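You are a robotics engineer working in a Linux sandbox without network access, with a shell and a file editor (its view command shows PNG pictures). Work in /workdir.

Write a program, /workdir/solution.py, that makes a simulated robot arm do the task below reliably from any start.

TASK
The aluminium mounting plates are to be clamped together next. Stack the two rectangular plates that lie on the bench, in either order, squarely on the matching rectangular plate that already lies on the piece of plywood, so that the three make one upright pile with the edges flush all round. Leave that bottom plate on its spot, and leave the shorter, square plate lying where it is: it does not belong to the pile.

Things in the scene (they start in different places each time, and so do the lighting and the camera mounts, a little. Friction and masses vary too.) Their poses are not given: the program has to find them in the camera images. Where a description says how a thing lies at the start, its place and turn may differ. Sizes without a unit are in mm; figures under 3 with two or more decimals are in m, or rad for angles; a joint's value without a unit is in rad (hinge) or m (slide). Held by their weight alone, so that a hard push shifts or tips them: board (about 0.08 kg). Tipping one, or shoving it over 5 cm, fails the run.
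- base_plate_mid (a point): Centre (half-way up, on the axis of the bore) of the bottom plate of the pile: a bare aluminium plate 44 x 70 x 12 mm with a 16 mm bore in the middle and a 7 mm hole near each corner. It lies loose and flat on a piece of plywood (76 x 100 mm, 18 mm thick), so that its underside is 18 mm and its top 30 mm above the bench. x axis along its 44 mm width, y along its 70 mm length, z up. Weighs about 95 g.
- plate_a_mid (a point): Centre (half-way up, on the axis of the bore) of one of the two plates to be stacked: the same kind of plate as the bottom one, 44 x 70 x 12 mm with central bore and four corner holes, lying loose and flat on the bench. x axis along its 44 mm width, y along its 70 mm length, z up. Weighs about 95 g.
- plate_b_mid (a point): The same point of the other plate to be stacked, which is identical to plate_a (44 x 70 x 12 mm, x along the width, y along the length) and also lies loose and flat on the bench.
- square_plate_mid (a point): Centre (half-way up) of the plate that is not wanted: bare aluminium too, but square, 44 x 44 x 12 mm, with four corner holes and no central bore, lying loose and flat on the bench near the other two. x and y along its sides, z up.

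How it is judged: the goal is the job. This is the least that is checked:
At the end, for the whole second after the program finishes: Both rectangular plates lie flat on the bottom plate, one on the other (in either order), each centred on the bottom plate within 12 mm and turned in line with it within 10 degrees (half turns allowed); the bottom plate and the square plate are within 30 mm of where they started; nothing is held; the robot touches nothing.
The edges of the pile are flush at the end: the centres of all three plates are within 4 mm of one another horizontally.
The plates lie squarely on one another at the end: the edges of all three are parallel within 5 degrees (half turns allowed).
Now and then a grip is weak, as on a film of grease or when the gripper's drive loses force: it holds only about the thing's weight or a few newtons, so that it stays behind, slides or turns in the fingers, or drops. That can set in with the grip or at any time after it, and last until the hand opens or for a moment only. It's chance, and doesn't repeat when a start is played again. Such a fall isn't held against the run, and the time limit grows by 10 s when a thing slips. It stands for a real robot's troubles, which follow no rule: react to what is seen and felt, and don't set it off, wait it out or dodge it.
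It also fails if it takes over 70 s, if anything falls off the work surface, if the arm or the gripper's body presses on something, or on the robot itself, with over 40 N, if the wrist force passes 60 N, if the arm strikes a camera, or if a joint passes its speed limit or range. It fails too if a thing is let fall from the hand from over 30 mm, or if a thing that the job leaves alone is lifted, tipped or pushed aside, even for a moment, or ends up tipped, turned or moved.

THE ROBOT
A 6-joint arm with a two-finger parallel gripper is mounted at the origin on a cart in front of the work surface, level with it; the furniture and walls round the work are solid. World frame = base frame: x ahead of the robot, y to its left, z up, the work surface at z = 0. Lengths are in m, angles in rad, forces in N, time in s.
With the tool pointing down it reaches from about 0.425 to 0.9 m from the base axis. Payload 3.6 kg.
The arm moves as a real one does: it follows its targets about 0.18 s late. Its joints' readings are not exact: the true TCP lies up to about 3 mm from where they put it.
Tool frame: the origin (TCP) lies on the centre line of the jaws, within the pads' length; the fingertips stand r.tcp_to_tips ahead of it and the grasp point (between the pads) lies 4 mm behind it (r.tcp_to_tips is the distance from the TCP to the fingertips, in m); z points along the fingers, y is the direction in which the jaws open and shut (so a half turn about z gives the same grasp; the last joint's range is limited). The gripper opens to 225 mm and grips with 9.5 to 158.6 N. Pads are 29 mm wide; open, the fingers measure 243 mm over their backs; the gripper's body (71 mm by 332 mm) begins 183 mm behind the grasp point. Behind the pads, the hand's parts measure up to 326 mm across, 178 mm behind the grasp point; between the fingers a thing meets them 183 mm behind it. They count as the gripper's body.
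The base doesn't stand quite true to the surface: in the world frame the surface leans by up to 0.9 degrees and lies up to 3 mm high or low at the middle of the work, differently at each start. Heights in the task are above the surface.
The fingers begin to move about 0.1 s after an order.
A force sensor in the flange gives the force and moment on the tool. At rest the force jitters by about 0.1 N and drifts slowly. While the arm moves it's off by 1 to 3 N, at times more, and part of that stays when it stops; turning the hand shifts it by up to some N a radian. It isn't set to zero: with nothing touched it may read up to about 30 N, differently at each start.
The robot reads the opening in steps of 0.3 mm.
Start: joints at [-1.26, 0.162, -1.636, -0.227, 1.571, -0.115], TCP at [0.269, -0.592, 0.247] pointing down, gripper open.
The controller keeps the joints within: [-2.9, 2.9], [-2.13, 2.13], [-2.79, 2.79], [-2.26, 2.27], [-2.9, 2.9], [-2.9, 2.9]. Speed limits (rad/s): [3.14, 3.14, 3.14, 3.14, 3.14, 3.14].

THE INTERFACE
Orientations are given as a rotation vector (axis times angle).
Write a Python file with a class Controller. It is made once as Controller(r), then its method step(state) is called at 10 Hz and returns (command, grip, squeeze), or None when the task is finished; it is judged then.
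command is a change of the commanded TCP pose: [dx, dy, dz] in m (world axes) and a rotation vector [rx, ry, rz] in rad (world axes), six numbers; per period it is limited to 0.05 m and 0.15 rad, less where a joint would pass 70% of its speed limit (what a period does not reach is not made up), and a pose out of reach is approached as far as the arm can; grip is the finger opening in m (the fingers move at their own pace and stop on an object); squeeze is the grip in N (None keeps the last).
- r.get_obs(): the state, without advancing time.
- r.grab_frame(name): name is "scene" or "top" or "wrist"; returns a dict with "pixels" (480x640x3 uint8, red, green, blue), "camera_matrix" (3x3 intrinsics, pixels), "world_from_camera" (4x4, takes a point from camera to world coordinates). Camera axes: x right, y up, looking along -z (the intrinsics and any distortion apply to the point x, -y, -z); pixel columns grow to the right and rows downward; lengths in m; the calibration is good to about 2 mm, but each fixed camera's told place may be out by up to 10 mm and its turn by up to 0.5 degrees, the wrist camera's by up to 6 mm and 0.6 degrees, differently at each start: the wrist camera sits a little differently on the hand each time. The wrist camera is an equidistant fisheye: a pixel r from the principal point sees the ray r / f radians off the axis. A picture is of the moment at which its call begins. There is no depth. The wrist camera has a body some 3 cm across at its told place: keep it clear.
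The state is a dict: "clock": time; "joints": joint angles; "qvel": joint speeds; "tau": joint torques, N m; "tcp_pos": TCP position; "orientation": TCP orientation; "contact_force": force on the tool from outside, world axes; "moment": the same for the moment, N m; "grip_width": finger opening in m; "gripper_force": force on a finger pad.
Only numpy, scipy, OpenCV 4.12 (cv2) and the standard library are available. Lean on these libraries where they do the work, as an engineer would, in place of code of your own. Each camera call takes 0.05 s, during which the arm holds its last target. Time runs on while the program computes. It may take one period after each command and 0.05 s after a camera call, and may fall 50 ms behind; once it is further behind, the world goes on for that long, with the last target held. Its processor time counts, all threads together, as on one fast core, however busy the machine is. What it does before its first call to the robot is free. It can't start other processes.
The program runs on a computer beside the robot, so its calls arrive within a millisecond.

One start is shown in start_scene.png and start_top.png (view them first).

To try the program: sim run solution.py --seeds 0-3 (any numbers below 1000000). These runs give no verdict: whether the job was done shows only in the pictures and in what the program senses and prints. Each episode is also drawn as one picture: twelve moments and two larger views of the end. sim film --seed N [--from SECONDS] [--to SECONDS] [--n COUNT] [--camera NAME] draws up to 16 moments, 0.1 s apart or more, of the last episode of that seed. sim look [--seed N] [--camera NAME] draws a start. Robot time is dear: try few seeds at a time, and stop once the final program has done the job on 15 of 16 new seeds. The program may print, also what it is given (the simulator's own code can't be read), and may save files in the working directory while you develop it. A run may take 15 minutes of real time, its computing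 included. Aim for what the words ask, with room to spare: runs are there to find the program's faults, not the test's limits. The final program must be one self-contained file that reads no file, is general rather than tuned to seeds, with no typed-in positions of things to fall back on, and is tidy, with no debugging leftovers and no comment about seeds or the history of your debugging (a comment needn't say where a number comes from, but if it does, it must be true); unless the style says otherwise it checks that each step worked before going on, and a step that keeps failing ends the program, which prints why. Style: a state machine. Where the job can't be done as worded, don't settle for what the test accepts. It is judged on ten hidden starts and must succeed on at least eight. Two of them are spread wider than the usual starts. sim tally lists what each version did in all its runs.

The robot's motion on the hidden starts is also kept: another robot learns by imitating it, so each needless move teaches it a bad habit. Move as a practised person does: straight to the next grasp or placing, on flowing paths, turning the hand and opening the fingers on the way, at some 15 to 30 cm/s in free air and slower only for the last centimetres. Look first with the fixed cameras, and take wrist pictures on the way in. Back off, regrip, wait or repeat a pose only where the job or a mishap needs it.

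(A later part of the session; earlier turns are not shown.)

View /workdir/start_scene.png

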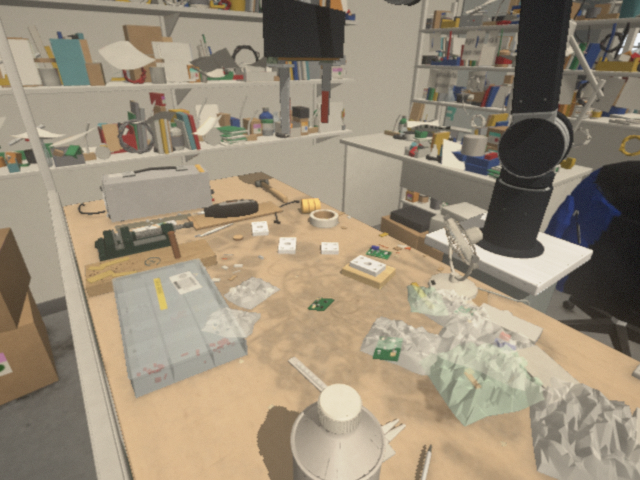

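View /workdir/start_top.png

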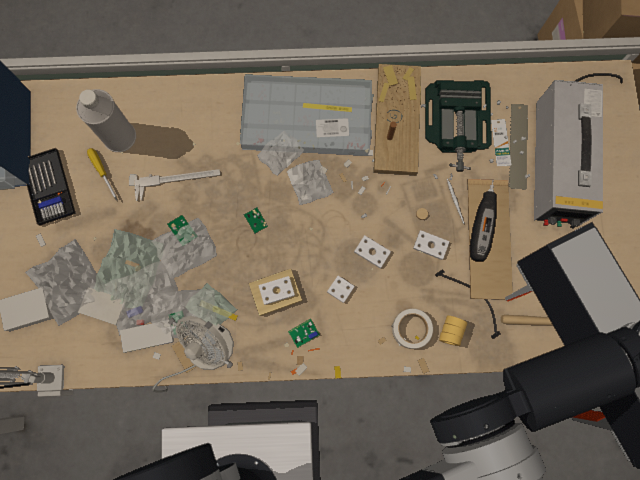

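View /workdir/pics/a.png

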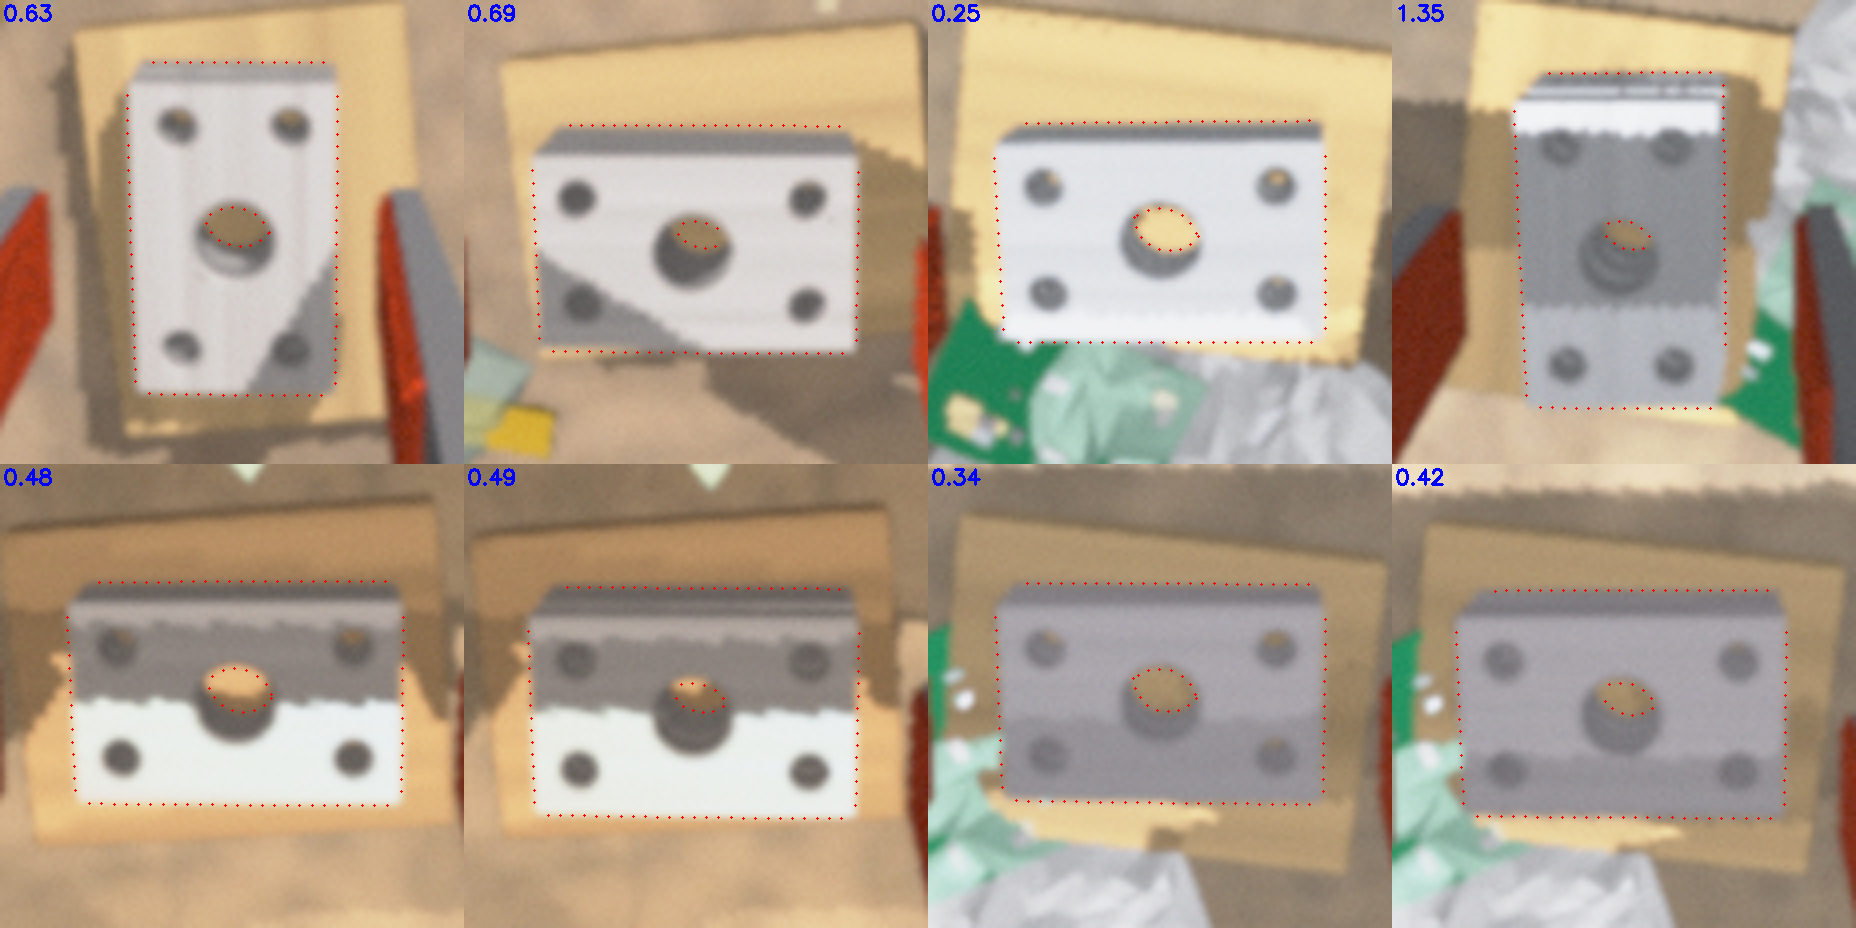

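```bash
cd /workdir; cat > t14.py <<'E'
import pickle,glob
exec(open('solution.py').read())
np.set_printoptions(precision=2,suppress=True,linewidth=200)
d=pickle.load(open(sorted(glob.glob('data/s0_*'))[1],'rb'));st=d['st'];K=d['wrist']['camera_matrix']
mount=np.linalg.inv(make_pose(st['tcp_pos'],st['orientation']))@d['wrist']['world_from_camera']
def render(cam,poses):
    u,v=np.meshgrid(np.arange(220,380,.5)-.25,np.arange(170,340,.5)-.25);x,y=(u-K[0,2])/K[0,0],(v-K[1,2])/K[1,1];r=np.hypot(x,y)
    ray=np.stack([x/r*np.sin(r),-y/r*np.sin(r),-np.cos(r)],-1)@cam[:3,:3].T;img=np.zeros(u.shape+(3,))+[220,190,130]
    for p in poses:
        for k,z in enumerate(np.linspace(-.006,.006,13)):
            q=to_local(p,cam[:3,3]+ray*((p[2,3]+z-cam[2,3])/ray[...,2])[...,None])[...,:2]
            m=np.all(abs(q)<PLATE[:2],-1)
            for c,rad in holes_of(PLATE):m&=np.linalg.norm(q-c,axis=-1)>rad
            img[m]=215 if k==12 else 120
    out=np.zeros((480,640,3));out[170:340,220:380]=cv2.GaussianBlur(cv2.resize(img,None,fx=.5,fy=.5,interpolation=cv2.INTER_AREA),(0,0),.8)
    return out+np.random.randn(480,640,3)*2
for layers in (2,3):
  for yaw in (0,np.pi/2):
    H=hand_pose([0,0,.024+.012*(layers-1)+.006+.02],yaw);print('layers',layers,'yaw',yaw)
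    for name,dirn in (('+x',[1,0,0]),('-x',[-1,0,0]),('+y',[0,1,0]),('-y',[0,-1,0]),('rot',[0,0,1])):
        row=[]
        for a in (1,2,3,4,6):
            P=[flat_pose([0,0,.024+.012*i],0) for i in range(layers)];P[-1]=flat_pose(P[-1][:3,3]+H[:3,:3]@np.r_[dirn[:2],0]*a*MM,dirn[2]*a*DEG)
            v=View(K,H@mount,True,render(H@mount,P));r=fit_outline(v,PlateOutline(PLATE,layers),P[0],spread([3,3,.7],[.4,.4,3]),hand_boxes(H,(.094 if yaw==0 else .068),.008))
            row.append('%d:%.2f/%.2f%s'%(a,r.misfit,r.overhung,'*' if r.misfit>1.4 or r.overhung>.1 else ' '))
        print('  ',name,*row)
E
python3 t14.py
```

```text
layers 2 yaw 0
   +x 1:0.30/0.00  2:0.43/0.00  3:0.53/0.00  4:0.54/0.00  6:0.34/0.00 
   -x 1:0.21/0.00  2:0.31/0.00  3:0.58/0.00  4:1.02/0.00  6:2.45/0.26*
   +y 1:0.21/0.00  2:0.20/0.00  3:0.46/0.00  4:1.08/0.00  6:0.49/0.16*
   -y 1:0.38/0.00  2:0.64/0.00  3:1.91/0.00* 4:0.45/0.07  6:0.26/0.16*
   rot 1:0.22/0.00  2:0.23/0.00  3:0.31/0.00  4:0.47/0.00  6:0.70/0.00 
layers 2 yaw 1.5707963267948966
   +x 1:0.35/0.00  2:0.49/0.00  3:0.41/0.00  4:0.60/0.00  6:0.41/0.00 
   -x 1:0.19/0.00  2:0.28/0.00  3:0.71/0.00  4:1.66/0.00* 6:1.19/0.16*
   +y 1:0.16/0.00  2:0.20/0.00  3:0.64/0.00  4:1.46/0.00* 6:0.35/0.25*
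   -y 1:0.46/0.00  2:1.26/0.00  3:1.87/0.00* 4:2.69/0.00* 6:0.14/0.26*
   rot 1:0.29/0.00  2:0.39/0.00  3:0.48/0.00  4:0.48/0.00  6:0.71/0.00 
layers 3 yaw 0
   +x 1:0.37/0.00  2:0.51/0.00  3:0.61/0.00  4:1.30/0.00  6:1.92/0.00*
   -x 1:0.18/0.00  2:2.25/0.00* 3:0.55/0.00  4:1.01/0.00  6:0.17/0.28*
   +y 1:0.27/0.00  2:0.24/0.00  3:0.49/0.00  4:1.21/0.00  6:0.51/0.17*
   -y 1:0.44/0.00  2:1.00/0.00  3:2.10/0.00* 4:0.46/0.09  6:0.31/0.17*
   rot 1:0.30/0.00  2:0.28/0.00  3:0.37/0.00  4:0.47/0.00  6:0.87/0.00 
layers 3 yaw 1.5707963267948966
   +x 1:0.41/0.00  2:0.42/0.00  3:0.88/0.00  4:1.51/0.00* 6:0.82/0.00 
   -x 1:0.19/0.00  2:2.15/0.00* 3:0.64/0.00  4:1.36/0.00  6:0.14/0.17*
   +y 1:0.20/0.00  2:0.27/0.00  3:0.71/0.00  4:1.38/0.00  6:0.23/0.27*
   -y 1:0.44/0.00  2:0.86/0.00  3:1.40/0.00* 4:2.68/0.00* 6:0.18/0.28*
   rot 1:0.31/0.00  2:0.38/0.00  3:0.52/0.00  4:0.51/0.00  6:1.01/0.00
```

```bash
cd /workdir && wc -l solution.py && sed -n 1,520p solution.py
```

```bash
cd /workdir && sed -n '520,$p' solution.py | head -c 29000
```

```text
1214 solution.py
"""Stack the two loose rectangular plates flush on the one that lies on the plywood.

The top camera finds the plates. The wrist camera, whose mount is calibrated on the red finger
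pads, measures them on the way in, in the hand and on the pile. All measuring is done on colour
ratios, in which grey aluminium stands out from wood in light and shadow alike.
"""
from collections import namedtuple
from itertools import product

import cv2
import numpy as np
from scipy.spatial.transform import Rotation
from scipy.special import ndtr

cv2.setNumThreads(1)

MM = 1e-3
DEG = np.pi / 180
DT = 0.1
PICTURE_SIZE = np.array([640, 480])
EDGE_CONTRAST = 0.11  # least step of the log colour ratio that counts as an edge
CELL = 2 * MM  # of the top-down pictures in which plates are searched

# Things, as half sizes
PLATE = np.array([22, 35, 6]) * MM
SQUARE = np.array([22, 22, 6]) * MM
BOARD = np.array([38, 50, 9]) * MM
THICKNESS = 2 * PLATE[2]
BORE_RADIUS = 8 * MM
HOLE_RADIUS = 3.5 * MM
HOLE_INSET = 10 * MM

# Hand
FINGER_HALF_WIDTH = 14.5 * MM
RED_PAD = np.array([27, 2, 102]) * MM  # width, thickness and length of what shows red
FINGER_THICKNESS = 9 * MM
FINGER_LENGTH = 190 * MM
SQUEEZE = 15.0  # ample for a plate, yet it slides in the fingers before anything is overloaded

# Motion
TIP_CLEARANCE = 3.5 * MM  # fingertips above whatever is under them
HOVER = 35 * MM  # fingertips above a plate before going down round it
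CARRY_CLEARANCE = 18 * MM  # carried plate above the pile
CREEP_HEIGHT = 3.5 * MM  # the last stretch on to the pile, felt for contact
CREEP_SPEED = 6 * MM
FINGER_GAPS = np.array([12, 8, 5]) * MM  # beside a plate, by preference
MAX_TWIST = 2.5  # heading of the hand from that of the arm, within the last joint's range
MAX_MISHAPS = 6
TIME_LIMIT = 66.0

Box = namedtuple("Box", "pose half")
# Shares of an outline: in view, with an edge near it, with an edge on it, and with a strip of metal
# beyond it; `misfit` is the distance in pixels within which most of the found edges lie.
Fit = namedtuple("Fit", "pose cov visible found agreeing overhung misfit",
                 defaults=(0.0, 0.0, 0.0, 0.0, np.inf))
# Jaws shut along the plate's `axis`, `shift` off its centre, with `gap` to spare on each side.
Grasp = namedtuple("Grasp", "plate axis shift gap tip_height yaw place_yaw")


# ---------------------------------------------------------------- geometry

def make_pose(position, rotvec=(0, 0, 0)):
    pose = np.eye(4)
    pose[:3, :3] = Rotation.from_rotvec(rotvec).as_matrix()
    pose[:3, 3] = position
    return pose


def flat_pose(position, yaw):
    return make_pose(position, (0, 0, yaw))


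def hand_pose(position, yaw):
    """The tool pointing down, with its x axis at the given heading."""
    return flat_pose(position, yaw) @ np.diag([1.0, -1, -1, 1])


def yaw_of(pose):
    return np.arctan2(pose[1, 0], pose[0, 0])


def nearest_turn(yaw, near, period=np.pi):
    return near + (yaw - near + period / 2) % period - period / 2


def horizontal_distance(a, b):
    return np.hypot(a[0] - b[0], a[1] - b[1])


def to_world(pose, points):
    return points @ pose[:3, :3].T + pose[:3, 3]


def to_local(pose, points):
    return (points - pose[:3, 3]) @ pose[:3, :3]


def nudged(pose, change):
    """The pose shifted by change[:3] and turned about its own origin by change[3:6]."""
    result = make_pose(pose[:3, 3] + change[:3], change[3:6])
    result[:3, :3] = result[:3, :3] @ pose[:3, :3]
    return result


def difference(pose, reference):
    turn = Rotation.from_matrix(pose[:3, :3] @ reference[:3, :3].T).as_rotvec()
    return np.r_[pose[:3, 3] - reference[:3, 3], turn]


def spread(shift_mm, turn_deg):
    """Covariance of a pose from standard deviations along and about x, y and z."""
    return np.diag(np.r_[np.ones(3) * shift_mm * MM, np.ones(3) * turn_deg * DEG] ** 2)


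def in_line_of_sight(eye, points, boxes, margin):
    """Which of the rays from the eye through the points meet one of the boxes."""
    met = np.zeros(points.shape[:-1], bool)
    for box in boxes:
        start = to_local(box.pose, eye)
        ray = to_local(box.pose, points) - start + 1e-12
        half = box.half + [margin, margin, 0]
        low, high = (-half - start) / ray, (half - start) / ray
        enter, leave = np.minimum(low, high).max(-1), np.maximum(low, high).min(-1)
        met |= (enter < leave) & (leave > 0)
    return met


def hand_boxes(hand, opening, tips):
    """The fingers and the gripper's body, as far as they block the wrist camera's view."""
    finger = np.array([FINGER_HALF_WIDTH, FINGER_THICKNESS / 2 + MM, FINGER_LENGTH / 2])
    boxes = [Box(hand @ make_pose([0, side * (opening / 2 + finger[1]), tips - finger[2]]), finger)
             for side in (-1, 1)]
    body = np.array([38, 166, 20]) * MM
    return boxes + [Box(hand @ make_pose([0, 0, tips - FINGER_LENGTH - body[2]]), body)]


# ---------------------------------------------------------------- vision

def greyness(rgb):
    return np.log((rgb[..., 2] + 5) / (rgb[..., 0] + 5))


def redness(rgb):
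    return np.log((rgb[..., 0] + 5) / (rgb[..., 1] + 5))


class View:
    """A camera's lens and pose, with or without the picture taken from there."""

    def __init__(self, matrix, camera, fisheye, pixels=None):
        self.matrix = np.asarray(matrix)
        self.camera = camera
        self.eye = camera[:3, 3]
        self.fisheye = fisheye
        self.pixels = None if pixels is None else pixels.astype(np.float32)

    def project(self, points):
        x, y, z = np.moveaxis(to_local(self.camera, points) * [1, -1, -1], -1, 0)
        off_axis = np.hypot(x, y) + 1e-12
        scale = np.arctan2(off_axis, z) / off_axis if self.fisheye else 1 / z
        return np.stack([x * scale, y * scale], -1) * np.diag(self.matrix)[:2] + self.matrix[:2, 2]

    def colours(self, pixels):
        return cv2.remap(self.pixels, pixels.astype(np.float32), None, cv2.INTER_LINEAR,
                         borderMode=cv2.BORDER_REPLICATE)

    def shows(self, points, blockers=(), margin=3 * MM):
        pixels = self.project(points)
        framed = np.all((pixels > 6) & (pixels < PICTURE_SIZE - 6), -1)
        return framed & ~in_line_of_sight(self.eye, points, blockers, margin)

    def share_shown(self, outline, pose, blockers):
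        points = outline(to_local(pose, self.eye))[0]
        return self.shows(to_world(pose, points), blockers).mean()


def holes_of(half):
    """Centres and radii of the holes of a plate."""
    holes = [(np.multiply(signs, half[:2] - HOLE_INSET), HOLE_RADIUS)
             for signs in product((-1, 1), repeat=2)]
    return holes + [(np.zeros(2), BORE_RADIUS)] if half[1] > half[0] else holes


class PlateOutline:
    """Silhouette of a plate, or of a flush pile in the frame of its bottom plate."""

    hue = staticmethod(greyness)

    def __init__(self, half, layers=1):
        self.bottom, self.top = -half[2], half[2] * (2 * layers - 1)
        rows = []
        for axis, side in product((0, 1), (-1, 1)):
            outward, end = np.eye(2)[axis] * side, half[1 - axis] - 3 * MM
            for along in np.linspace(-end, end, int(end / (1.25 * MM))):
                rows.append([*(outward * half[axis] + np.eye(2)[1 - axis] * along), *outward, 0])
        for centre, radius in holes_of(half):
            for angle in np.linspace(0, 2 * np.pi, int(radius / (0.4 * MM)), endpoint=False):
                spoke = np.array([np.cos(angle), np.sin(angle)])
                rows.append([*(centre + radius * spoke), *-spoke, radius])
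        rows = np.array(rows)
        self.points, self.outward, self.radius = rows[:, :2], rows[:, 2:4], rows[:, 4]

    def __call__(self, eye):
        """Points of the silhouette from the eye: tangents, outward directions, walls above them."""
        wall_shows = np.sum((eye[:2] - self.points) * self.outward, 1) > 0
        z = np.where(wall_shows, self.bottom, self.top)
        beside = self.points + 2.5 * MM * self.outward
        to_other_face = (self.top + self.bottom - 2 * z) / (eye[2] - z)
        exit_point = beside + (eye[:2] - beside) * to_other_face[:, None]
        centre = self.points + self.radius[:, None] * self.outward
        keep = (self.radius == 0) | (np.linalg.norm(exit_point - centre, axis=1) < self.radius - MM)
        outward = np.c_[self.outward, np.zeros(len(z))][keep]
        walls = np.outer(self.top - z[keep], [0, 0, 1])
        return np.c_[self.points, z][keep], np.cross(outward, [0, 0, 1]), outward, walls


class PadOutline:
    """Borders of the two red pads, in the frame of the wrist camera as it is told."""

    hue = staticmethod(redness)

    def __init__(self, mount, opening, tips):
        x, root = RED_PAD[0] / 2, tips - RED_PAD[2]
        rows = []
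        for side in (-1, 1):
            face, back = side * opening / 2, side * (opening / 2 + RED_PAD[1])
            for start, end, outward in (([-x, face, tips], [x, face, tips], [0, -side, 0]),
                                        ([-x, face, root], [-x, face, tips], [0, -side, 0]),
                                        ([-x, back, root], [x, back, root], [0, side, 0]),
                                        ([x, back, root], [x, back, tips], [0, side, 0])):
                along = np.subtract(end, start)
                rows += [[start + share * along, along / np.linalg.norm(along), outward]
                         for share in np.linspace(0.15, 0.85, 14)]
        points, tangents, outward = np.moveaxis(np.array(rows), 1, 0)
        self.edges = to_local(mount, points), tangents @ mount[:3, :3], outward @ mount[:3, :3], None

    def __call__(self, eye):
        return self.edges


def colour_profiles(view, pixels, normals, steps):
    lines = pixels[:, None] + steps[..., None] * normals[:, None]
    aside = 0.7 * normals[:, None, ::-1] * [1, -1]
    return (view.colours(lines + aside) + view.colours(lines - aside)) / 2


def find_edges(view, pixels, normals, reach, hue):
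    """How far along each normal (in pixels) the hue steps down, and whether it does."""
    steps = np.arange(-reach - 2, reach + 2.1, 0.5)
    rgb = colour_profiles(view, pixels, normals, steps)
    profile = hue(rgb)
    fall = np.minimum(profile[:, 2:-6] - profile[:, 6:-2], 0.6)
    first = np.argmax(fall * (1 - 0.3 * (steps[4:-4] / reach) ** 2), 1)
    row = np.arange(len(pixels))
    window = profile[row[:, None], first[:, None] + np.arange(9)]
    # The edge lies where the colour is an even mix of the two sides.
    middle = hue((rgb[row, first] + rgb[row, first + 8]) / 2)
    index = np.clip(np.argmax(window < middle[:, None], 1), 1, 8)
    before, after = window[row, index - 1], window[row, index]
    crossing = index - 1 + np.clip((before - middle) / np.maximum(before - after, 1e-6), 0, 1)
    found = (window[:, 0] - window[:, 8] > EDGE_CONTRAST) & (np.abs(crossing - 4) < 2.5)
    return steps[first] + 0.5 * crossing, found


BLUR,GAMMA,SHADE,RIDGE,OUT,SIDE=0.9,1.0,3,0.2,2.5,0.0
def sharpen_edges(view, pixels, normals, walls):
    """Corrections to a plate's edges, from a blurred model of top face, wall and background.

    The wall, `walls` pixels wide, and a strip of background beside it may be lit or shaded.
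    """
    share = np.linspace(0, 1, 16)
    steps = -(walls[:, None] + 2.5) * (1 - share) + OUT * share
    rgb = colour_profiles(view, pixels, normals, steps)**GAMMA
    face, background = rgb[:, None, :1], rgb[:, None, -1:]
    shifts = np.linspace(-1.2, 1.2, 9)
    past = (steps[:, None] - shifts[:, None])[..., None].astype(np.float32)
    past_edge = ndtr(past / BLUR)
    wall = face * (ndtr((past + walls[:, None, None, None]) / BLUR) - past_edge)
    strip = background * (past_edge - ndtr((past - SHADE) / BLUR))
    error = rgb[:, None] - face - (background - face) * past_edge
    basis = np.stack([wall, strip], 2).reshape(*past.shape[:2], 2, -1)
    error = error.reshape(*past.shape[:2], -1, 1)
    stiffness = np.sum(face ** 2, -1)[..., None] * np.diag([0.002, RIDGE])
    overlap = basis @ error
    shading = np.linalg.solve(basis @ basis.swapaxes(2, 3) + stiffness, overlap)
    cost = np.sum(error ** 2, (2, 3)) - np.sum(shading * overlap, (2, 3))
    best = np.clip(np.argmin(cost, 1), 1, len(shifts) - 2)
    low, mid, high = np.take_along_axis(cost, best[:, None] + [-1, 0, 1], 1).T
    vertex = np.clip((low - high) / np.maximum(2 * (low - 2 * mid + high), 1e-6), -1, 1)
    return shifts[best] + vertex * (shifts[1] - shifts[0])


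def fit_outline(view, outline, prior, cov, blockers=(), reaches=(5, 3, 2), margin=3 * MM):
    """Robust least-squares fit of an outline's pose to the picture, weighed against a prior."""
    edge_noise, edge_swell = 1.0, 0.2
    information = np.diag(np.r_[np.zeros(6), edge_swell ** -2])
    information[:6, :6] = np.linalg.inv(cov)
    pose = prior
    for stage, reach in enumerate(reaches, 1):
        points, tangents, outward, walls = outline(to_local(pose, view.eye))
        points = to_world(pose, points)
        shown = view.shows(points, blockers, margin)
        if shown.sum() < 8:
            return Fit(prior, cov)
        points = points[shown]
        pixels = view.project(points)
        slopes = (view.project(points[:, None] + 1e-5 * np.eye(3)) - pixels[:, None]) / 1e-5
        along, out = (np.einsum("ni,nij->nj", directions[shown] @ pose[:3, :3].T, slopes)
                      for directions in (tangents, outward))
        normals = along[:, ::-1] * [1, -1] / np.linalg.norm(along, axis=1, keepdims=True)
        normals *= np.where(np.sum(normals * out, 1) < 0, -1, 1)[:, None]
        offsets, found = find_edges(view, pixels, normals, reach, outline.hue)
        push = np.einsum("nij,nj->ni", slopes, normals)
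        if stage == len(reaches) and walls is not None and view.fisheye:
            widths = np.abs(np.sum(walls[shown] @ pose[:3, :3].T * push, 1))
            offsets = offsets + sharpen_edges(view, pixels + offsets[:, None] * normals, normals, widths)
        jacobian = np.c_[push, np.cross(points - pose[:3, 3], push), np.ones(len(push))]
        pull = information @ np.r_[difference(prior, pose), 0]
        residuals = offsets
        for scale in np.geomspace(reach, 0.2 * reach + 0.1, 5):
            weighted = jacobian.T * (found / (1 + (residuals / scale) ** 2) / edge_noise ** 2)
            normal_matrix = weighted @ jacobian + information
            change = np.linalg.solve(normal_matrix, weighted @ offsets + pull)
            residuals = offsets - jacobian @ change
        pose = nudged(pose, change)
    agreeing = found & (np.abs(residuals) < 1.0)
    if not agreeing.any():
        return Fit(prior, cov, shown.mean())
    # Where the thing merges with something of its own hue, its outline counts as hidden.
    hues = outline.hue(colour_profiles(view, pixels, normals, np.array([-2.0, 2.0, 18.0])))
    inside, outside, beyond = (hues > np.median(hues[agreeing, 0]) - EDGE_CONTRAST).T
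    merged = ~agreeing & inside & outside
    found &= ~merged
    shares = [np.sum(mask) / len(shown) for mask in (~merged, found, agreeing, merged & ~beyond)]
    return Fit(pose, np.linalg.inv(normal_matrix)[:6, :6], *shares,
               np.percentile(np.abs(residuals[found]), 85))


def grid(half_x, half_y, cell):
    """Points of a horizontal grid about the origin: columns along x, rows along y."""
    x, y = (np.arange(-round(half / cell), round(half / cell) + 1) * cell for half in (half_x, half_y))
    return np.stack(np.broadcast_arrays(x, y[:, None], 0.0), -1)


def plate_template(half):
    """A plate from above, with a rim of background."""
    cells = grid(half[0] + 4 * MM, half[1] + 4 * MM, CELL)[..., :2]
    depth = np.min(half[:2] - np.abs(cells), -1)
    for centre, radius in holes_of(half):
        depth = np.minimum(depth, np.linalg.norm(cells - centre, axis=-1) - radius)
    return cv2.GaussianBlur(np.clip(depth / CELL + 0.5, 0, 1).astype(np.float32), (0, 0), 0.7)


def search_plates(view, half, centre, radius, blockers=(), yaws=None, count=8):
    """The best matches (score, pose) of a plate lying flat within a radius of a point."""
    template = plate_template(half)
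    points = grid(radius + 45 * MM, radius + 45 * MM, CELL) + centre + [0, 0, half[2] / 2]
    image = greyness(view.colours(view.project(points)))
    if blockers:
        shown = view.shows(points, blockers, MM)
        if shown.sum() < template.size:
            return []
        wood, metal = np.percentile(image[shown], [30, 97])
        image = np.where(shown, np.clip(image, wood, None), (wood + metal) / 2).astype(np.float32)
    middle = len(image) // 2
    matches = []
    for yaw in np.arange(0, np.pi, 7.5 * DEG) if yaws is None else yaws:
        turn = cv2.getRotationMatrix2D((middle, middle), yaw / DEG, 1)
        turned = cv2.warpAffine(image, turn, image.shape, borderMode=cv2.BORDER_REPLICATE)
        scores = cv2.matchTemplate(turned, template, cv2.TM_CCOEFF_NORMED)
        peaks = np.argwhere((scores > 0.3) & (scores == cv2.dilate(scores, np.ones((9, 9)))))
        offsets = (peaks + np.array(template.shape) // 2 - middle)[:, ::-1] * CELL
        places = to_world(flat_pose(centre, yaw), np.c_[offsets, np.zeros(len(peaks))])
        matches += [(scores[row, column], place, yaw) for (row, column), place, offset
                    in zip(peaks, places, offsets) if np.hypot(*offset) < radius]
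    best = []
    for score, place, yaw in sorted(matches, key=lambda match: -match[0]):
        if all(np.linalg.norm(place - pose[:3, 3]) > 25 * MM for _, pose in best):
            best.append((float(score), flat_pose(place, yaw)))
            if len(best) == count:
                break
    return best


def count_holes(view, pose, half):
    """How many of a plate's holes show darker than the metal all round them."""
    spokes = np.array([[0, 0], [1, 0], [0, 1], [-1, 0], [0, -1]])
    spots = np.array([centre + (radius + 3 * MM) * spokes for centre, radius in holes_of(half)])
    blue = view.colours(view.project(to_world(pose, np.insert(spots, 2, half[2], axis=2))))[..., 2]
    return np.sum(blue[:, 0] < 0.85 * blue[:, 1:].min(1))


def along_sight(view, pose, height):
    """The pose moved along the camera's line of sight to another height."""
    ray = pose[:3, 3] - view.eye
    return nudged(pose, np.r_[ray * (height - pose[2, 3]) / ray[2], 0, 0, 0])


def find_board(view, plate):
    """The strength and pose of the board outline that best surrounds a plate."""
    best = (-1.0, None)
    for turn in np.arange(-15, 16, 3) * DEG:
        frame = flat_pose([*plate[:2, 3], 2 * BOARD[2]], yaw_of(plate) + turn)
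        points = to_world(frame, grid(66 * MM, 66 * MM, MM))
        image = np.log(view.colours(view.project(points)) + 5)
        strength, shift = 1.0, np.zeros(3)
        for axis in (0, 1):
            across, along = (round(BOARD[i] / MM) for i in (axis, 1 - axis))
            strip = np.moveaxis(image, axis, 0)[76 - along:57 + along]
            step = np.median(strip[:, 3:] - strip[:, :-3], axis=0)
            edge = np.abs(step).max(1) + 2 * np.ptp(step, axis=1)
            shifts = np.arange(-12, 13)
            pair = np.minimum(edge[65 + shifts - across], edge[64 + shifts + across])
            strength *= np.sqrt(pair.max())
            shift[axis] = shifts[pair.argmax()] * MM
        if strength > best[0]:
            best = (strength, frame @ make_pose(shift - [0, 0, BOARD[2]]))
    return best


def merit(fit):
    """The share of the outline that agrees with the picture, less the share that contradicts it."""
    return 2 * fit.agreeing - fit.visible


def fits_well(fit, least_visible, share=0.7):
    return fit.visible >= least_visible and fit.agreeing >= share * fit.visible


class Plate:
    """What is known of a plate, or of the pile on the bottom plate."""

    def __init__(self, pose, half=PLATE, elevation=0.0):
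        self.pose, self.half = pose, half
        self.elevation = elevation  # of its underside above the bench; None after a bad landing
        self.set_layers(1)
        self.forget_sightings()

    def set_layers(self, layers):
        self.layers = layers
        self.outline = PlateOutline(self.half, layers)

    def forget_sightings(self):
        self.sightings = []
        self.seen_at = np.inf  # how far the hand was from it at the last sighting

    @property
    def measured(self):
        """Seen by the wrist camera from near enough to be built on."""
        return self.seen_at < 0.2

    @property
    def position(self):
        return self.pose[:3, 3]

    @property
    def top(self):
        return self.position[2] + self.outline.top

    @property
    def summit(self):
        """Height of the highest corner."""
        return self.top + np.abs(self.pose[2, :2]) @ self.half[:2]

    @property
    def box(self):
        middle = make_pose([0, 0, (self.layers - 1) * self.half[2]])
        return Box(self.pose @ middle, self.half * [1, 1, self.layers])

    def next_layer(self):
        return flat_pose(self.position + [0, 0, self.layers * THICKNESS], yaw_of(self.pose))


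class Locator:
    """Places the plates by least squares over their wrist sightings.

    Solved for along with them are three errors common to all sightings: a turn and a stretch of
    the picture about the hand, and the delay of a picture taken on the move.
    """

    ERROR_SIZES = np.array([1 * DEG, 0.01, 0.008])

    def __init__(self):
        self.tracks = []  # lists of sightings, each of a plate while it lay on one spot

    def add(self, plate, fit, hand_position, hand_velocity, turn_rate):
        offset = (fit.pose[:3, 3] - hand_position) * [1, 1, 0]
        swing = np.cross([0, 0, 1], offset)
        effects = np.c_[swing, offset, -hand_velocity - turn_rate * swing] * self.ERROR_SIZES
        # The arm's own error changes from place to place, so far sightings count for less.
        cov = fit.cov[:3, :3] + np.eye(3) * (0.2 * MM + 0.005 * np.linalg.norm(offset)) ** 2
        whiten = np.linalg.inv(np.linalg.cholesky(cov))
        if not plate.sightings:
            self.tracks.append(plate.sightings)
        plate.sightings.append((whiten, whiten @ effects, whiten @ fit.pose[:3, 3]))
        plate.seen_at = np.linalg.norm(offset)
        plate.pose = fit.pose.copy() if plate.elevation is None else flat_pose([0, 0, 0], yaw_of(fit.pose))

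    def place(self, plates):
        unknowns = 3 + 3 * len(self.tracks)
        rows, values = [np.eye(3, unknowns)], [np.zeros(3)]
        for number, track in enumerate(self.tracks, 1):
            for whiten, effects, position in track:
                rows.append(whiten @ np.eye(3, unknowns, 3 * number) - effects @ np.eye(3, unknowns))
                values.append(position)
        solution = np.linalg.lstsq(np.vstack(rows), np.concatenate(values), rcond=None)[0]
        for (track, position), plate in product(zip(self.tracks, solution.reshape(-1, 3)[1:]), plates):
            if plate.sightings is track:
                plate.pose[:3, 3] = position
        self.errors = solution[:3] * self.ERROR_SIZES


# ---------------------------------------------------------------- motion

class Glide:
    """A commanded coordinate that follows a cubic to rest on a goal, which may shift on the way."""

    def __init__(self, value, speed, acceleration):
        self.value = np.array(value, float)
        self.rate = np.zeros_like(self.value)
```

```text
        self.rate = np.zeros_like(self.value)
        self.speed, self.acceleration = speed, acceleration
        self.time_left = 0.0

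    def duration(self, goal):
        distance = np.linalg.norm(goal - self.value)
        return max(1.5 * distance / self.speed, np.sqrt(6 * distance / self.acceleration))

    def replan(self, goal):
        """Allow the usual time for the way to a new goal, or less if already rushing at it."""
        self.time_left = self.duration(goal)
        closing = np.dot(self.rate, goal - self.value)
        if closing > 0:
            self.time_left = min(self.time_left, 2 * np.sum((goal - self.value) ** 2) / closing)

    def advance(self, goal):
        way = goal - self.value
        distance = np.linalg.norm(way)
        time = max(self.time_left, distance / self.speed, np.sqrt(2 * distance / self.acceleration), DT)
        u = DT / time
        step = way * u * u * (3 - 2 * u) + self.rate * DT * (1 - u) ** 2
        self.rate = way * 6 * u * (1 - u) / time + self.rate * (1 - u) * (1 - 3 * u)
        excess = max(np.linalg.norm(step) / (1.1 * self.speed * DT), 1.0)
        self.value, self.rate = self.value + step / excess, self.rate / excess
        self.time_left = time - DT

    def stop_at(self, value):
        self.value, self.rate, self.time_left = np.array(value, float), 0 * self.rate, 0.0


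class Mover:
    """Up, across and down as one flowing move of the downward-pointing hand."""

    def __init__(self, position, yaw):
        self.xy = Glide(position[:2], 0.33, 0.9)
        self.z = Glide(position[2], 0.25, 0.7)
        self.yaw = Glide(yaw, 1.3, 4.0)
        self.sent = self.target()
        self.begin(position[2])

    def target(self):
        return np.r_[self.xy.value, self.z.value, 0, 0, self.yaw.value]

    def command(self):
        """The change of the target since the last command."""
        change, self.sent = self.target() - self.sent, self.target()
        return change

    def rebase(self, position):
        """Take the resting arm's measured place as the target's, without moving it."""
        self.xy.stop_at(position[:2])
        self.z.stop_at(position[2])
        self.sent = self.target()

    def begin(self, cruise, clear=-np.inf):
        """Start a move that crosses at height `cruise`, setting off once above `clear`."""
        self.cruise, self.clear = cruise, clear
        self.crossing, self.descending, self.height = False, False, np.inf

    def crossing_time(self):
        return max(self.xy.time_left, self.yaw.time_left) if self.crossing else np.inf

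    def travel(self, position, yaw, may_descend=True, overlap=0.4):
        """One period towards the goal; the descent starts `overlap` s before the crossing ends."""
        if not self.crossing and self.z.value >= self.clear:
            self.crossing = True
            turning = self.yaw.duration(yaw)
            self.xy.time_left = max(self.xy.duration(position[:2]), turning)
            self.yaw.time_left = max(turning, self.xy.time_left - 2 * DT)
        self.descending = may_descend and self.crossing_time() <= overlap
        height = position[2] if self.descending else self.cruise
        if abs(height - self.height) > 4 * MM:
            self.z.replan(height)
            if not self.descending and height < self.z.value:
                self.z.time_left = max(self.z.time_left, self.xy.time_left)
        self.height = height
        self.z.advance(height)
        if self.crossing:
            self.xy.advance(position[:2])
            self.yaw.advance(yaw)

    def arrived(self):
        return self.descending and max(self.z.time_left, self.crossing_time()) < DT / 2


# ---------------------------------------------------------------- the job

class GiveUp(Exception):
    """The job cannot go on, for the reason given."""


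class Controller:
    """State machine: survey, then reach, grip, carry, set_down, release and withdraw for each plate.

    A plate that is lost or lies wrongly leads to `find`, and from there back to `reach`.
    """

    def __init__(self, r):
        self.robot = r
        self.tips = r.tcp_to_tips
        self.state, self.ticks = self.survey, 0
        self.mishaps = 0
        self.ticks_since_look = 0
        self.locator = Locator()
        self.bench_levels = {}
        self.top_error = np.zeros(3)
        self.motion = []  # the last two times and poses of the hand
        self.grasp = None
        self.held = None  # pose of the carried plate in the tool frame

    def step(self, state):
        self.obs = state
        self.hand = make_pose(state["tcp_pos"], state["orientation"])
        self.motion = self.motion[-1:] + [(state["clock"], self.hand)]
        self.position = self.hand[:3, 3]
        self.ticks += 1
        self.ticks_since_look += 1
        try:
            if state["clock"] > TIME_LIMIT + 10 * min(self.mishaps, 1):
                raise GiveUp("out of time")
            # A state either acts for this period or names the state that is to act instead.
            while (following := self.state()) is not None:
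                self.state, self.ticks = following, 1
        except GiveUp as reason:
            print(f"Stopped in state '{self.state.__name__}': {reason}")
            return None
        if self.state == self.done:
            return None
        return self.mover.command(), self.opening, SQUEEZE

    # ---- states

    def survey(self):
        """Find the plates with the top camera and calibrate the wrist camera."""
        self.mover = Mover(self.position, yaw_of(self.hand))
        self.opening = self.obs["grip_width"]
        if self.ticks > 3:
            raise GiveUp("the cameras do not show the three plates, the plywood and the finger pads")
        if self.find_things() and self.calibrate_wrist_camera():
            return self.begin_reach(self.loose)
        return None

    def reach(self):
        """Travel to the chosen plate, measuring it on the way in, and go down round it."""
        plate = self.grasp.plate
        if not self.lined_up and (self.worth_a_look(plate) or self.worth_a_look(self.pile)):
            self.look()
        self.approach_plate()
        if not self.mover.descending:
            self.resting_force = self.obs["contact_force"][2]
        elif self.pressing() > 8:
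            return self.mishap("the fingers met something on the way down", plate.position)
        if self.lined_up:
            if self.mover.arrived() and self.position[2] - self.mover.z.value < 4 * MM:
                return self.grip
        elif self.mover.crossing_time() < DT:
            self.waited += 1
            if self.waited > (25 if plate.measured else 8):
                return self.mishap("the hand could not be lined up with the plate", plate.position)
        return None

    def grip(self):
        """Close the fingers and check by their opening that they have the plate."""
        self.opening = self.grip_size() - 12 * MM
        width = self.obs["grip_width"]
        stopped = self.ticks > 2 and abs(width - self.last_width) < 0.7 * MM
        self.last_width = width
        excess = width - self.grip_size()
        if stopped and -2 * MM < excess < 4 * MM:
            return self.begin_carry()
        if excess < -3 * MM or self.ticks > 10:
            return self.mishap("the fingers did not close on the plate", self.grasp.plate.position)
        return None

    def carry(self):
        """Lift the plate and bring it to just above the pile, watching both."""
        if self.plate_gone():
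            return self.mishap("the plate slipped from the fingers", self.trail[-2])
        self.trail.append(self.position)
        if not self.mover.descending and self.ticks > 2:
            if self.ticks_since_look >= 4 or self.worth_a_look(self.pile):
                self.look()
        position, yaw = self.placing_pose()
        if self.pile.measured:
            if self.detour:
                self.detour = False
                self.mover.begin(self.mover.cruise, self.mover.clear)
        elif self.detour:
            # Stand back so that the pile shows ahead of the carried plate.
            position = position - 90 * MM * np.array([np.cos(yaw), np.sin(yaw), 0])
            self.waited += self.mover.crossing_time() < DT
            if self.waited > 15:
                raise GiveUp("the pile cannot be made out")
        elif self.mover.crossing_time() < DT:
            self.detour = True
            self.mover.begin(self.mover.cruise)
            return None
        if not self.mover.descending:
            self.resting_force = self.obs["contact_force"][2]
            self.mover.cruise = max(self.mover.cruise, position[2] + CARRY_CLEARANCE)
        elif self.mover.arrived() or self.pressing() > 6:
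            return self.set_down
        self.mover.travel(position + [0, 0, CREEP_HEIGHT], yaw, self.pile.measured, overlap=0.2)
        return None

    def set_down(self):
        """Creep down until the pile takes the plate, or the plate must be resting on it."""
        if self.plate_gone():
            return self.mishap("the plate slipped from the fingers", self.position)
        position, _ = self.placing_pose()
        height = self.position[2] - position[2]
        # Once the arm has slowed down the force reading is steady, and a light touch shows.
        touched = self.pressing() > (2 if self.ticks > 3 else 5)
        if touched or self.position[2] - self.tips < self.pile.top + MM or self.ticks > 30:
            if touched:
                self.pile.pose = nudged(self.pile.pose, np.r_[0, 0, height, 0, 0, 0])
            self.mover.z.stop_at(self.position[2])
            return self.release
        if self.ticks <= 3:
            self.resting_force = self.obs["contact_force"][2]
        self.mover.xy.advance(position[:2])
        if horizontal_distance(self.position, position) < max(height / 2, 1.2 * MM) or self.ticks > 8:
            self.mover.z.stop_at(self.mover.z.value - CREEP_SPEED * DT)
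        return None

    def release(self):
        """Open the fingers, then set off for the other plate or away from the finished pile."""
        self.opening = self.grip_size() + 2 * FINGER_GAPS[0]
        if self.obs["grip_width"] < self.grip_size() + 5 * MM:
            if self.ticks > 15:
                raise GiveUp("the fingers do not open")
            return None
        self.placed = self.grasp.plate
        self.placed.pose, self.held = self.hand @ self.held, None
        others = [plate for plate in self.loose if plate is not self.placed]
        if others:
            self.begin_reach(others)
        else:
            self.begin_leave()
        return self.withdraw

    def withdraw(self):
        """Check the pile while rising from it."""
        if self.position[2] - self.tips > self.placed.top + 6 * MM or self.ticks > 12:
            if not self.accept_if_flush(self.wrist_view(), self.placed, 1.4):
                return self.mishap("the plate does not lie flush", self.pile.position, self.placed)
            return self.reach if self.loose else self.leave
        if len(self.loose) > 1:
            release_opening = self.opening
            self.approach_plate()
            self.opening = release_opening
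        else:
            self.mover.travel(self.lookout, self.mover.yaw.value)
        return None

    def leave(self):
        """Finish rising clear of the pile."""
        if self.mover.arrived():
            return self.done
        self.mover.travel(self.lookout, self.mover.yaw.value)
        return None

    def done(self):
        print("Both plates lie flush on the bottom plate.")

    def find(self):
        """Look for a plate that has come to lie somewhere unknown, from higher up if need be."""
        self.mover.travel(self.lookout, self.lookout_yaw)
        in_place = horizontal_distance(self.position, self.lookout) < 30 * MM
        if self.ticks < 4 or self.ticks_since_look < 2 or not in_place:
            return None
        if self.position[2] < self.lookout[2] - 30 * MM:
            return None
        view = self.wrist_view()
        over_its_place = horizontal_distance(self.lookout, self.pile.position) < 10 * MM
        if over_its_place and self.accept_if_flush(view, self.stray, 1.0):
            return self.begin_reach(self.loose) if self.loose else self.begin_leave()
        if self.locate_stray(view):
            return self.begin_reach([self.stray])
        if self.mover.arrived():
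            self.waited += 1
            if self.waited > 4:
                raise GiveUp("the lost plate is nowhere to be seen")
            arm_heading = np.arctan2(self.lookout[1], self.lookout[0])
            self.lookout[2] += 40 * MM
            self.lookout_yaw += np.sign(arm_heading - self.lookout_yaw) * 70 * DEG
            self.mover.begin(self.lookout[2])
        return None

    # ---- transitions

    def begin_reach(self, plates):
        self.grasp = self.choose_grasp(plates)
        if self.grasp.plate.elevation is not None:
            self.grasp.plate.seen_at = np.inf
        self.lined_up, self.waited = False, 0
        # The fingers cross above any plate that they start beside, and above the pile.
        nearby = [plate.summit for plate in (self.pile, *self.loose)
                  if horizontal_distance(plate.position, self.position) < 0.2]
        clear = max(nearby, default=0.0) + self.tips + 8 * MM
        self.mover.begin(max(self.grasp.plate.summit + self.tips + HOVER, clear + 15 * MM), clear)
        return self.reach

    def begin_carry(self):
        plate = self.grasp.plate
        # The jaws have centred the plate and turned it square to them.
        self.held = np.linalg.inv(self.hand) @ plate.pose
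        jaw = self.held[:3, self.grasp.axis]
        self.held = nudged(self.held, np.r_[0, -self.held[1, 3], 0,
                                            np.cross(jaw, [0, np.sign(jaw[1]), 0])])
        plate.forget_sightings()
        self.mover.rebase(self.position)
        cruise = max(self.placing_pose()[0][2] + CARRY_CLEARANCE, self.position[2] + 15 * MM)
        self.mover.begin(cruise, min(self.position[2] + 15 * MM, cruise - 5 * MM))
        self.detour = not self.pile.measured and not self.pile_shows_on_the_way(self.grasp)
        self.trail = [self.position] * 2
        self.waited = 0
        return self.carry

    def begin_leave(self):
        self.lookout = np.r_[self.mover.xy.value, max(self.mover.z.value, self.pile.top + 90 * MM)]
        self.mover.begin(self.lookout[2])
        return self.leave

    def mishap(self, what, place, plate=None):
        print(f"{self.obs['clock']:.1f} s: {what}")
        self.mishaps += 1
        if self.mishaps > MAX_MISHAPS:
            raise GiveUp(f"too many mishaps, the last being that {what}")
        self.stray, self.held = plate or self.grasp.plate, None
        self.stray.forget_sightings()
        if self.state != self.withdraw:
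            self.opening = self.grip_size() + 2 * self.grasp.gap
        if horizontal_distance(place, self.pile.position) < 0.1:
            self.pile.forget_sightings()
        near_pile = horizontal_distance(self.position, self.pile.position) < 0.15
        floor = self.pile.top + THICKNESS if near_pile else self.bench_level(place) + THICKNESS
        self.lookout = np.r_[place[:2], floor + self.tips + 50 * MM]
        self.lookout_yaw = float(self.mover.yaw.value)
        self.mover.begin(self.lookout[2], floor + self.tips)
        self.waited = 0
        return self.find

    # ---- feeling

    def grip_size(self):
        return 2 * PLATE[self.grasp.axis]

    def plate_gone(self):
        return self.obs["grip_width"] < self.grip_size() - 3 * MM

    def pressing(self):
        return self.obs["contact_force"][2] - self.resting_force

    # ---- planning

    def bench_level(self, point):
        """Height of the bench near a point, from the plates measured so far."""
        if not self.bench_levels:
            return 0.0
        samples = np.array(list(self.bench_levels.values()))
        distances = np.linalg.norm(samples[:, :2] - point[:2], axis=1)
        return np.average(samples[:, 2], weights=1 / (distances + 10 * MM) ** 2)

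    def floor_under(self, points, plate_boxes):
        """Height of the bench, the board or one of the plates under each point of a grid."""
        floor = np.full(points.shape[:-1], self.bench_level(points.mean((0, 1))))
        for box in (self.board, *plate_boxes):
            over = np.all(np.abs(to_local(box.pose, points)[..., :2]) < box.half[:2], -1)
            floor[over] = np.maximum(floor[over], box.pose[2, 3] + box.half[2])
        return floor

    def grasp_pose(self, grasp):
        """Where the hand must be for a grasp, given the latest measurement of its plate."""
        pose = grasp.plate.pose
        position = pose[:3, 3] + grasp.shift * pose[:3, 1 - grasp.axis]
        position[2] = pose[2, 3] + grasp.tip_height + self.tips
        jaw_heading = np.arctan2(pose[1, grasp.axis], pose[0, grasp.axis])
        return position, nearest_turn(jaw_heading + np.pi / 2, grasp.yaw)

    def approach_plate(self):
        """One period of the way to the grasp; the fingers pass the plate only once lined up."""
        plate, gap = self.grasp.plate, self.grasp.gap
        position, yaw = self.grasp_pose(self.grasp)
        self.opening = self.grip_size() + 2 * gap
        threshold = plate.summit + self.tips + 6 * MM
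        if not self.lined_up and self.mover.descending and self.mover.z.value < threshold + 20 * MM:
            # The arm strays sideways for a moment when its joints reverse.
            stray = horizontal_distance(self.position, position) + 0.1 * (self.position[2] - threshold)
            self.lined_up = stray < gap - 2.5 * MM and abs(self.obs["grip_width"] - self.opening) < 3 * MM
            if not self.lined_up:
                position[2] = threshold
        self.mover.travel(position, yaw, may_descend=plate.seen_at < 0.13)

    def placing_pose(self):
        """Where the hand must be for the carried plate to rest flush on the pile."""
        upright = hand_pose([0, 0, 0], 0) @ self.held
        yaw = nearest_turn(yaw_of(self.pile.pose) - yaw_of(upright), self.grasp.place_yaw)
        position = self.pile.next_layer()[:3, 3] - to_world(hand_pose([0, 0, 0], yaw), self.held[:3, 3])
        position[2] += np.abs(upright[2, :3]) @ PLATE - PLATE[2]
        return position, yaw

    def choose_grasp(self, plates):
        """The grasp with room for the fingers that needs the least travel and turning."""
        options = []
        for plate, axis in product(plates, (0, 1)):
            room = (np.inf,)
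            for gap, shift in product(FINGER_GAPS, np.array([0, -6, 6, -12, 12]) * MM):
                awkwardness = (0.15 * abs(shift) + 0.12 * (FINGER_GAPS[0] - gap)) / MM
                if awkwardness < room[0]:
                    risk, tip_height = self.finger_room(plate, axis, shift, gap)
                    room = min(room, (awkwardness + risk, shift, gap, tip_height))
            if not np.isfinite(room[0]):
                continue
            detour = (horizontal_distance(plate.position, self.position)
                      - horizontal_distance(plate.position, self.pile.position))
            for yaw, place_yaw in product(self.headings(plate, axis), self.headings(self.pile, axis)):
                grasp = Grasp(plate, axis, *room[1:], yaw, place_yaw)
                turning = abs(yaw - self.mover.yaw.value) + abs(place_yaw - yaw)
                unseen = not self.pile.measured and not self.pile_shows_on_the_way(grasp)
                options.append((room[0] + 4 * detour + turning + 2.5 * unseen, grasp))
        if not options:
            raise GiveUp("there is no room for the fingers round the plate")
        return min(options, key=lambda option: option[0])[1]

    @staticmethod
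    def headings(plate, axis):
        """The reachable headings of the hand whose jaws shut along an axis of a plate."""
        arm = np.arctan2(plate.position[1], plate.position[0])
        yaw = nearest_turn(np.arctan2(plate.pose[1, axis], plate.pose[0, axis]) + np.pi / 2, arm)
        return [option for option in (yaw - np.pi, yaw, yaw + np.pi) if abs(option - arm) < MAX_TWIST]

    def finger_room(self, plate, axis, shift, gap):
        """The risk in putting the fingers beside a plate, and the tips' height above its centre."""
        jaw, along = plate.pose[:3, axis], plate.pose[:3, 1 - axis]
        frame = flat_pose(plate.position + shift * along, np.arctan2(jaw[1], jaw[0]))
        margin = gap / 2
        sweep = (gap + FINGER_THICKNESS + margin + 2 * MM) / 2
        patch = grid(sweep, FINGER_HALF_WIDTH + margin, MM) + [PLATE[axis] + sweep - 2 * MM, 0, 0]
        points = to_world(frame, np.concatenate([patch, -patch]))
        points[..., 2] = self.bench_level(plate.position)
        floor = self.floor_under(points, self.plate_boxes(plate)).max()
        lower_face = frame[2, 3] - PLATE[axis] * abs(jaw[2])
        tips = max(floor, lower_face - PLATE[2]) + TIP_CLEARANCE
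        overlap = lower_face + PLATE[2] + 8 * MM * abs(along[2]) - tips
        if overlap < 4 * MM:
            return np.inf, 0.0
        risk = min(30 * self.clutter_share(points), 6) + 10 * abs(jaw[2]) + 0.3 * max(7 - overlap / MM, 0)
        return risk, tips - plate.position[2]

    def pile_shows_on_the_way(self, grasp):
        """Whether the wrist camera gets a near view of the pile when the plate is carried to it."""
        start, _ = self.grasp_pose(grasp)
        way = self.pile.position[:2] - start[:2]
        height = self.pile.top + CARRY_CLEARANCE + self.tips + TIP_CLEARANCE
        held = np.linalg.inv(hand_pose(start, grasp.yaw)) @ grasp.plate.pose
        good_views = 0
        for distance in (0.19, 0.16, 0.13, 0.1, 0.07):
            done = max(1 - distance / np.linalg.norm(way), 0.0)
            yaw = grasp.yaw + min(1.2 * done, 1) * (grasp.place_yaw - grasp.yaw)
            hand = hand_pose([*(start[:2] + done * way), height], yaw)
            blockers = hand_boxes(hand, 2 * PLATE[grasp.axis], self.tips) + [Box(hand @ held, PLATE)]
            shown = self.view_from(hand).share_shown(self.pile.outline, self.pile.pose, blockers)
            good_views += shown > 0.7
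        return good_views >= 3

    # ---- seeing with the top camera

    def find_things(self):
        """Locate the plates and the board; true if all that the job needs was found."""
        frame = self.robot.grab_frame("top")
        view = View(frame["camera_matrix"], np.asarray(frame["world_from_camera"]), False, frame["pixels"])
        # The plates are searched for across the arm's reach, around the middle of the picture.
        axis = view.camera[:3, 2]
        middle = view.eye + axis * (PLATE[2] - view.eye[2]) / axis[2]

        def refined(pose, half):
            return fit_outline(view, PlateOutline(half), pose, spread([3, 3, 0.5], [0.3, 0.3, 5]),
                               reaches=(3, 2, 2))

        def best_poses(half, centre, radius, **options):
            fits = [refined(pose, half) for _, pose in search_plates(view, half, centre, radius, **options)]
            return [fit.pose for fit in sorted(fits, key=merit, reverse=True)
                    if merit(fit) > 0.2 and count_holes(view, fit.pose, half) >= 2]

        poses = best_poses(PLATE, middle, 0.42)[:3]
        if len(poses) < 3:
            return False
        strengths = [find_board(view, pose)[0] for pose in poses]
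        if max(strengths) < 0.12:
            return False
        bottom = poses.pop(int(np.argmax(strengths)))
        bottom = refined(along_sight(view, bottom, 2 * BOARD[2] + PLATE[2]), PLATE).pose
        self.pile = Plate(bottom, elevation=2 * BOARD[2])
        self.board_on_pile = np.linalg.inv(bottom) @ find_board(view, bottom)[1]
        self.loose = [Plate(pose) for pose in poses]
        squares = best_poses(SQUARE, middle, 0.36, count=12,
                             yaws=np.arange(0, 90, 7.5) * DEG)
        self.bystanders = [Plate(square, SQUARE) for square in squares
                           if all(horizontal_distance(square[:, 3], pose[:, 3]) > 40 * MM
                                  for pose in (bottom, *poses))][:1]
        self.top_view = view
        self.top_boxes = [self.board, *self.plate_boxes()]
        return True

    @property
    def board(self):
        return Box(self.pile.pose @ self.board_on_pile, BOARD)

    def plate_boxes(self, *but):
        return [plate.box for plate in (self.pile, *self.loose, *self.bystanders) if plate not in but]

    def clutter_share(self, points):
        """The share of some points on the bench at which the top picture shows other things."""
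        view, points = self.top_view, points - self.top_error
        around = points.mean((0, 1)) + grid(0.1, 0.1, 5 * MM)
        bench = np.median(greyness(view.colours(view.project(around))))
        hue = cv2.blur(greyness(view.colours(view.project(points))), (3, 3))
        return np.mean((np.abs(hue - bench) > 0.08) & view.shows(points, self.top_boxes))

    # ---- seeing with the wrist camera

    def calibrate_wrist_camera(self):
        """Find the camera's true mount from where it sees the finger pads."""
        hand = self.robot.get_obs()
        frame = self.robot.grab_frame("wrist")
        self.lens = frame["camera_matrix"]
        self.told_mount = (np.linalg.inv(make_pose(hand["tcp_pos"], hand["orientation"]))
                           @ frame["world_from_camera"])
        fit = fit_outline(View(self.lens, np.eye(4), True, frame["pixels"]),
                          PadOutline(self.told_mount, hand["grip_width"], self.tips),
                          np.eye(4), spread(3.5, 0.35), reaches=(14, 8, 4, 2, 2))
        self.mount = self.told_mount @ np.linalg.inv(fit.pose)
        return fits_well(fit, 0.5)

    def view_from(self, hand, pixels=None):
        return View(self.lens, hand @ self.mount, True, pixels)

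    def wrist_view(self):
        frame = self.robot.grab_frame("wrist")
        self.ticks_since_look = 0
        self.hand = frame["world_from_camera"] @ np.linalg.inv(self.told_mount)
        return self.view_from(self.hand, frame["pixels"])

    def blockers(self, *but):
        """What hides a plate or merges with it in the wrist picture: the hand and other plates."""
        boxes = hand_boxes(self.hand, self.obs["grip_width"], self.tips)
        if self.held is None:
            return boxes + self.plate_boxes(*but)
        carried = [] if self.grasp.plate in but else [Box(self.hand @ self.held, PLATE)]
        return boxes + carried + self.plate_boxes(self.grasp.plate, *but)

    def least_visible(self, plate):
        """A plate that may lie on the pile has only part of its outline free."""
        return 0.1 if plate.elevation is None else 0.35 if plate.measured else 0.55

    def worth_a_look(self, plate):
        """Whether a wrist picture now would show the plate from nearer than the last one did."""
        distance = horizontal_distance(plate.position, self.position)
        if distance > min(0.25, plate.seen_at - 15 * MM):
            return False
        if self.ticks_since_look < (2 if distance < 0.14 else 3):
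            return False
        shown = self.view_from(self.hand).share_shown(plate.outline, plate.pose, self.blockers(plate))
        return shown > self.least_visible(plate)

    def look(self):
        view = self.wrist_view()
        carried = None if self.held is None else self.grasp.plate
        if carried:
            self.measure_held(view)
        for plate in (*self.loose, self.pile, *self.bystanders):
            if plate is not carried:
                self.measure(view, plate)

    def measure(self, view, plate):
        """Improve the estimate of a lying plate from a wrist picture."""
        blockers = self.blockers(plate)
        least = self.least_visible(plate)
        if horizontal_distance(plate.position, self.position) > min(0.3, plate.seen_at + 10 * MM):
            return
        if view.share_shown(plate.outline, plate.pose, blockers) < least:
            return
        prior = plate.pose
        if plate not in self.bench_levels and not plate.sightings:
            matches = search_plates(view, plate.half, plate.position, 30 * MM, blockers,
                                    yaws=[yaw_of(prior)], count=1)
            prior = matches[0][1] if matches else prior
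        tilt = 2 if plate.summit > plate.top + 2 * MM else 0.5
        cov = spread([4, 4, 4], [tilt, tilt, 1 if plate.sightings else 3])
        fit = fit_outline(view, plate.outline, prior, cov, blockers, reaches=(7, 4, 2),
                          margin=3 * MM if plate.elevation is not None else 1.5 * MM)
        if not fits_well(fit, min(least, 0.3), 0.6):
            return
        if not self.bench_levels:
            # The first sighting shows the top camera's error, which the other things share.
            self.top_error = fit.pose[:3, 3] - plate.position
```

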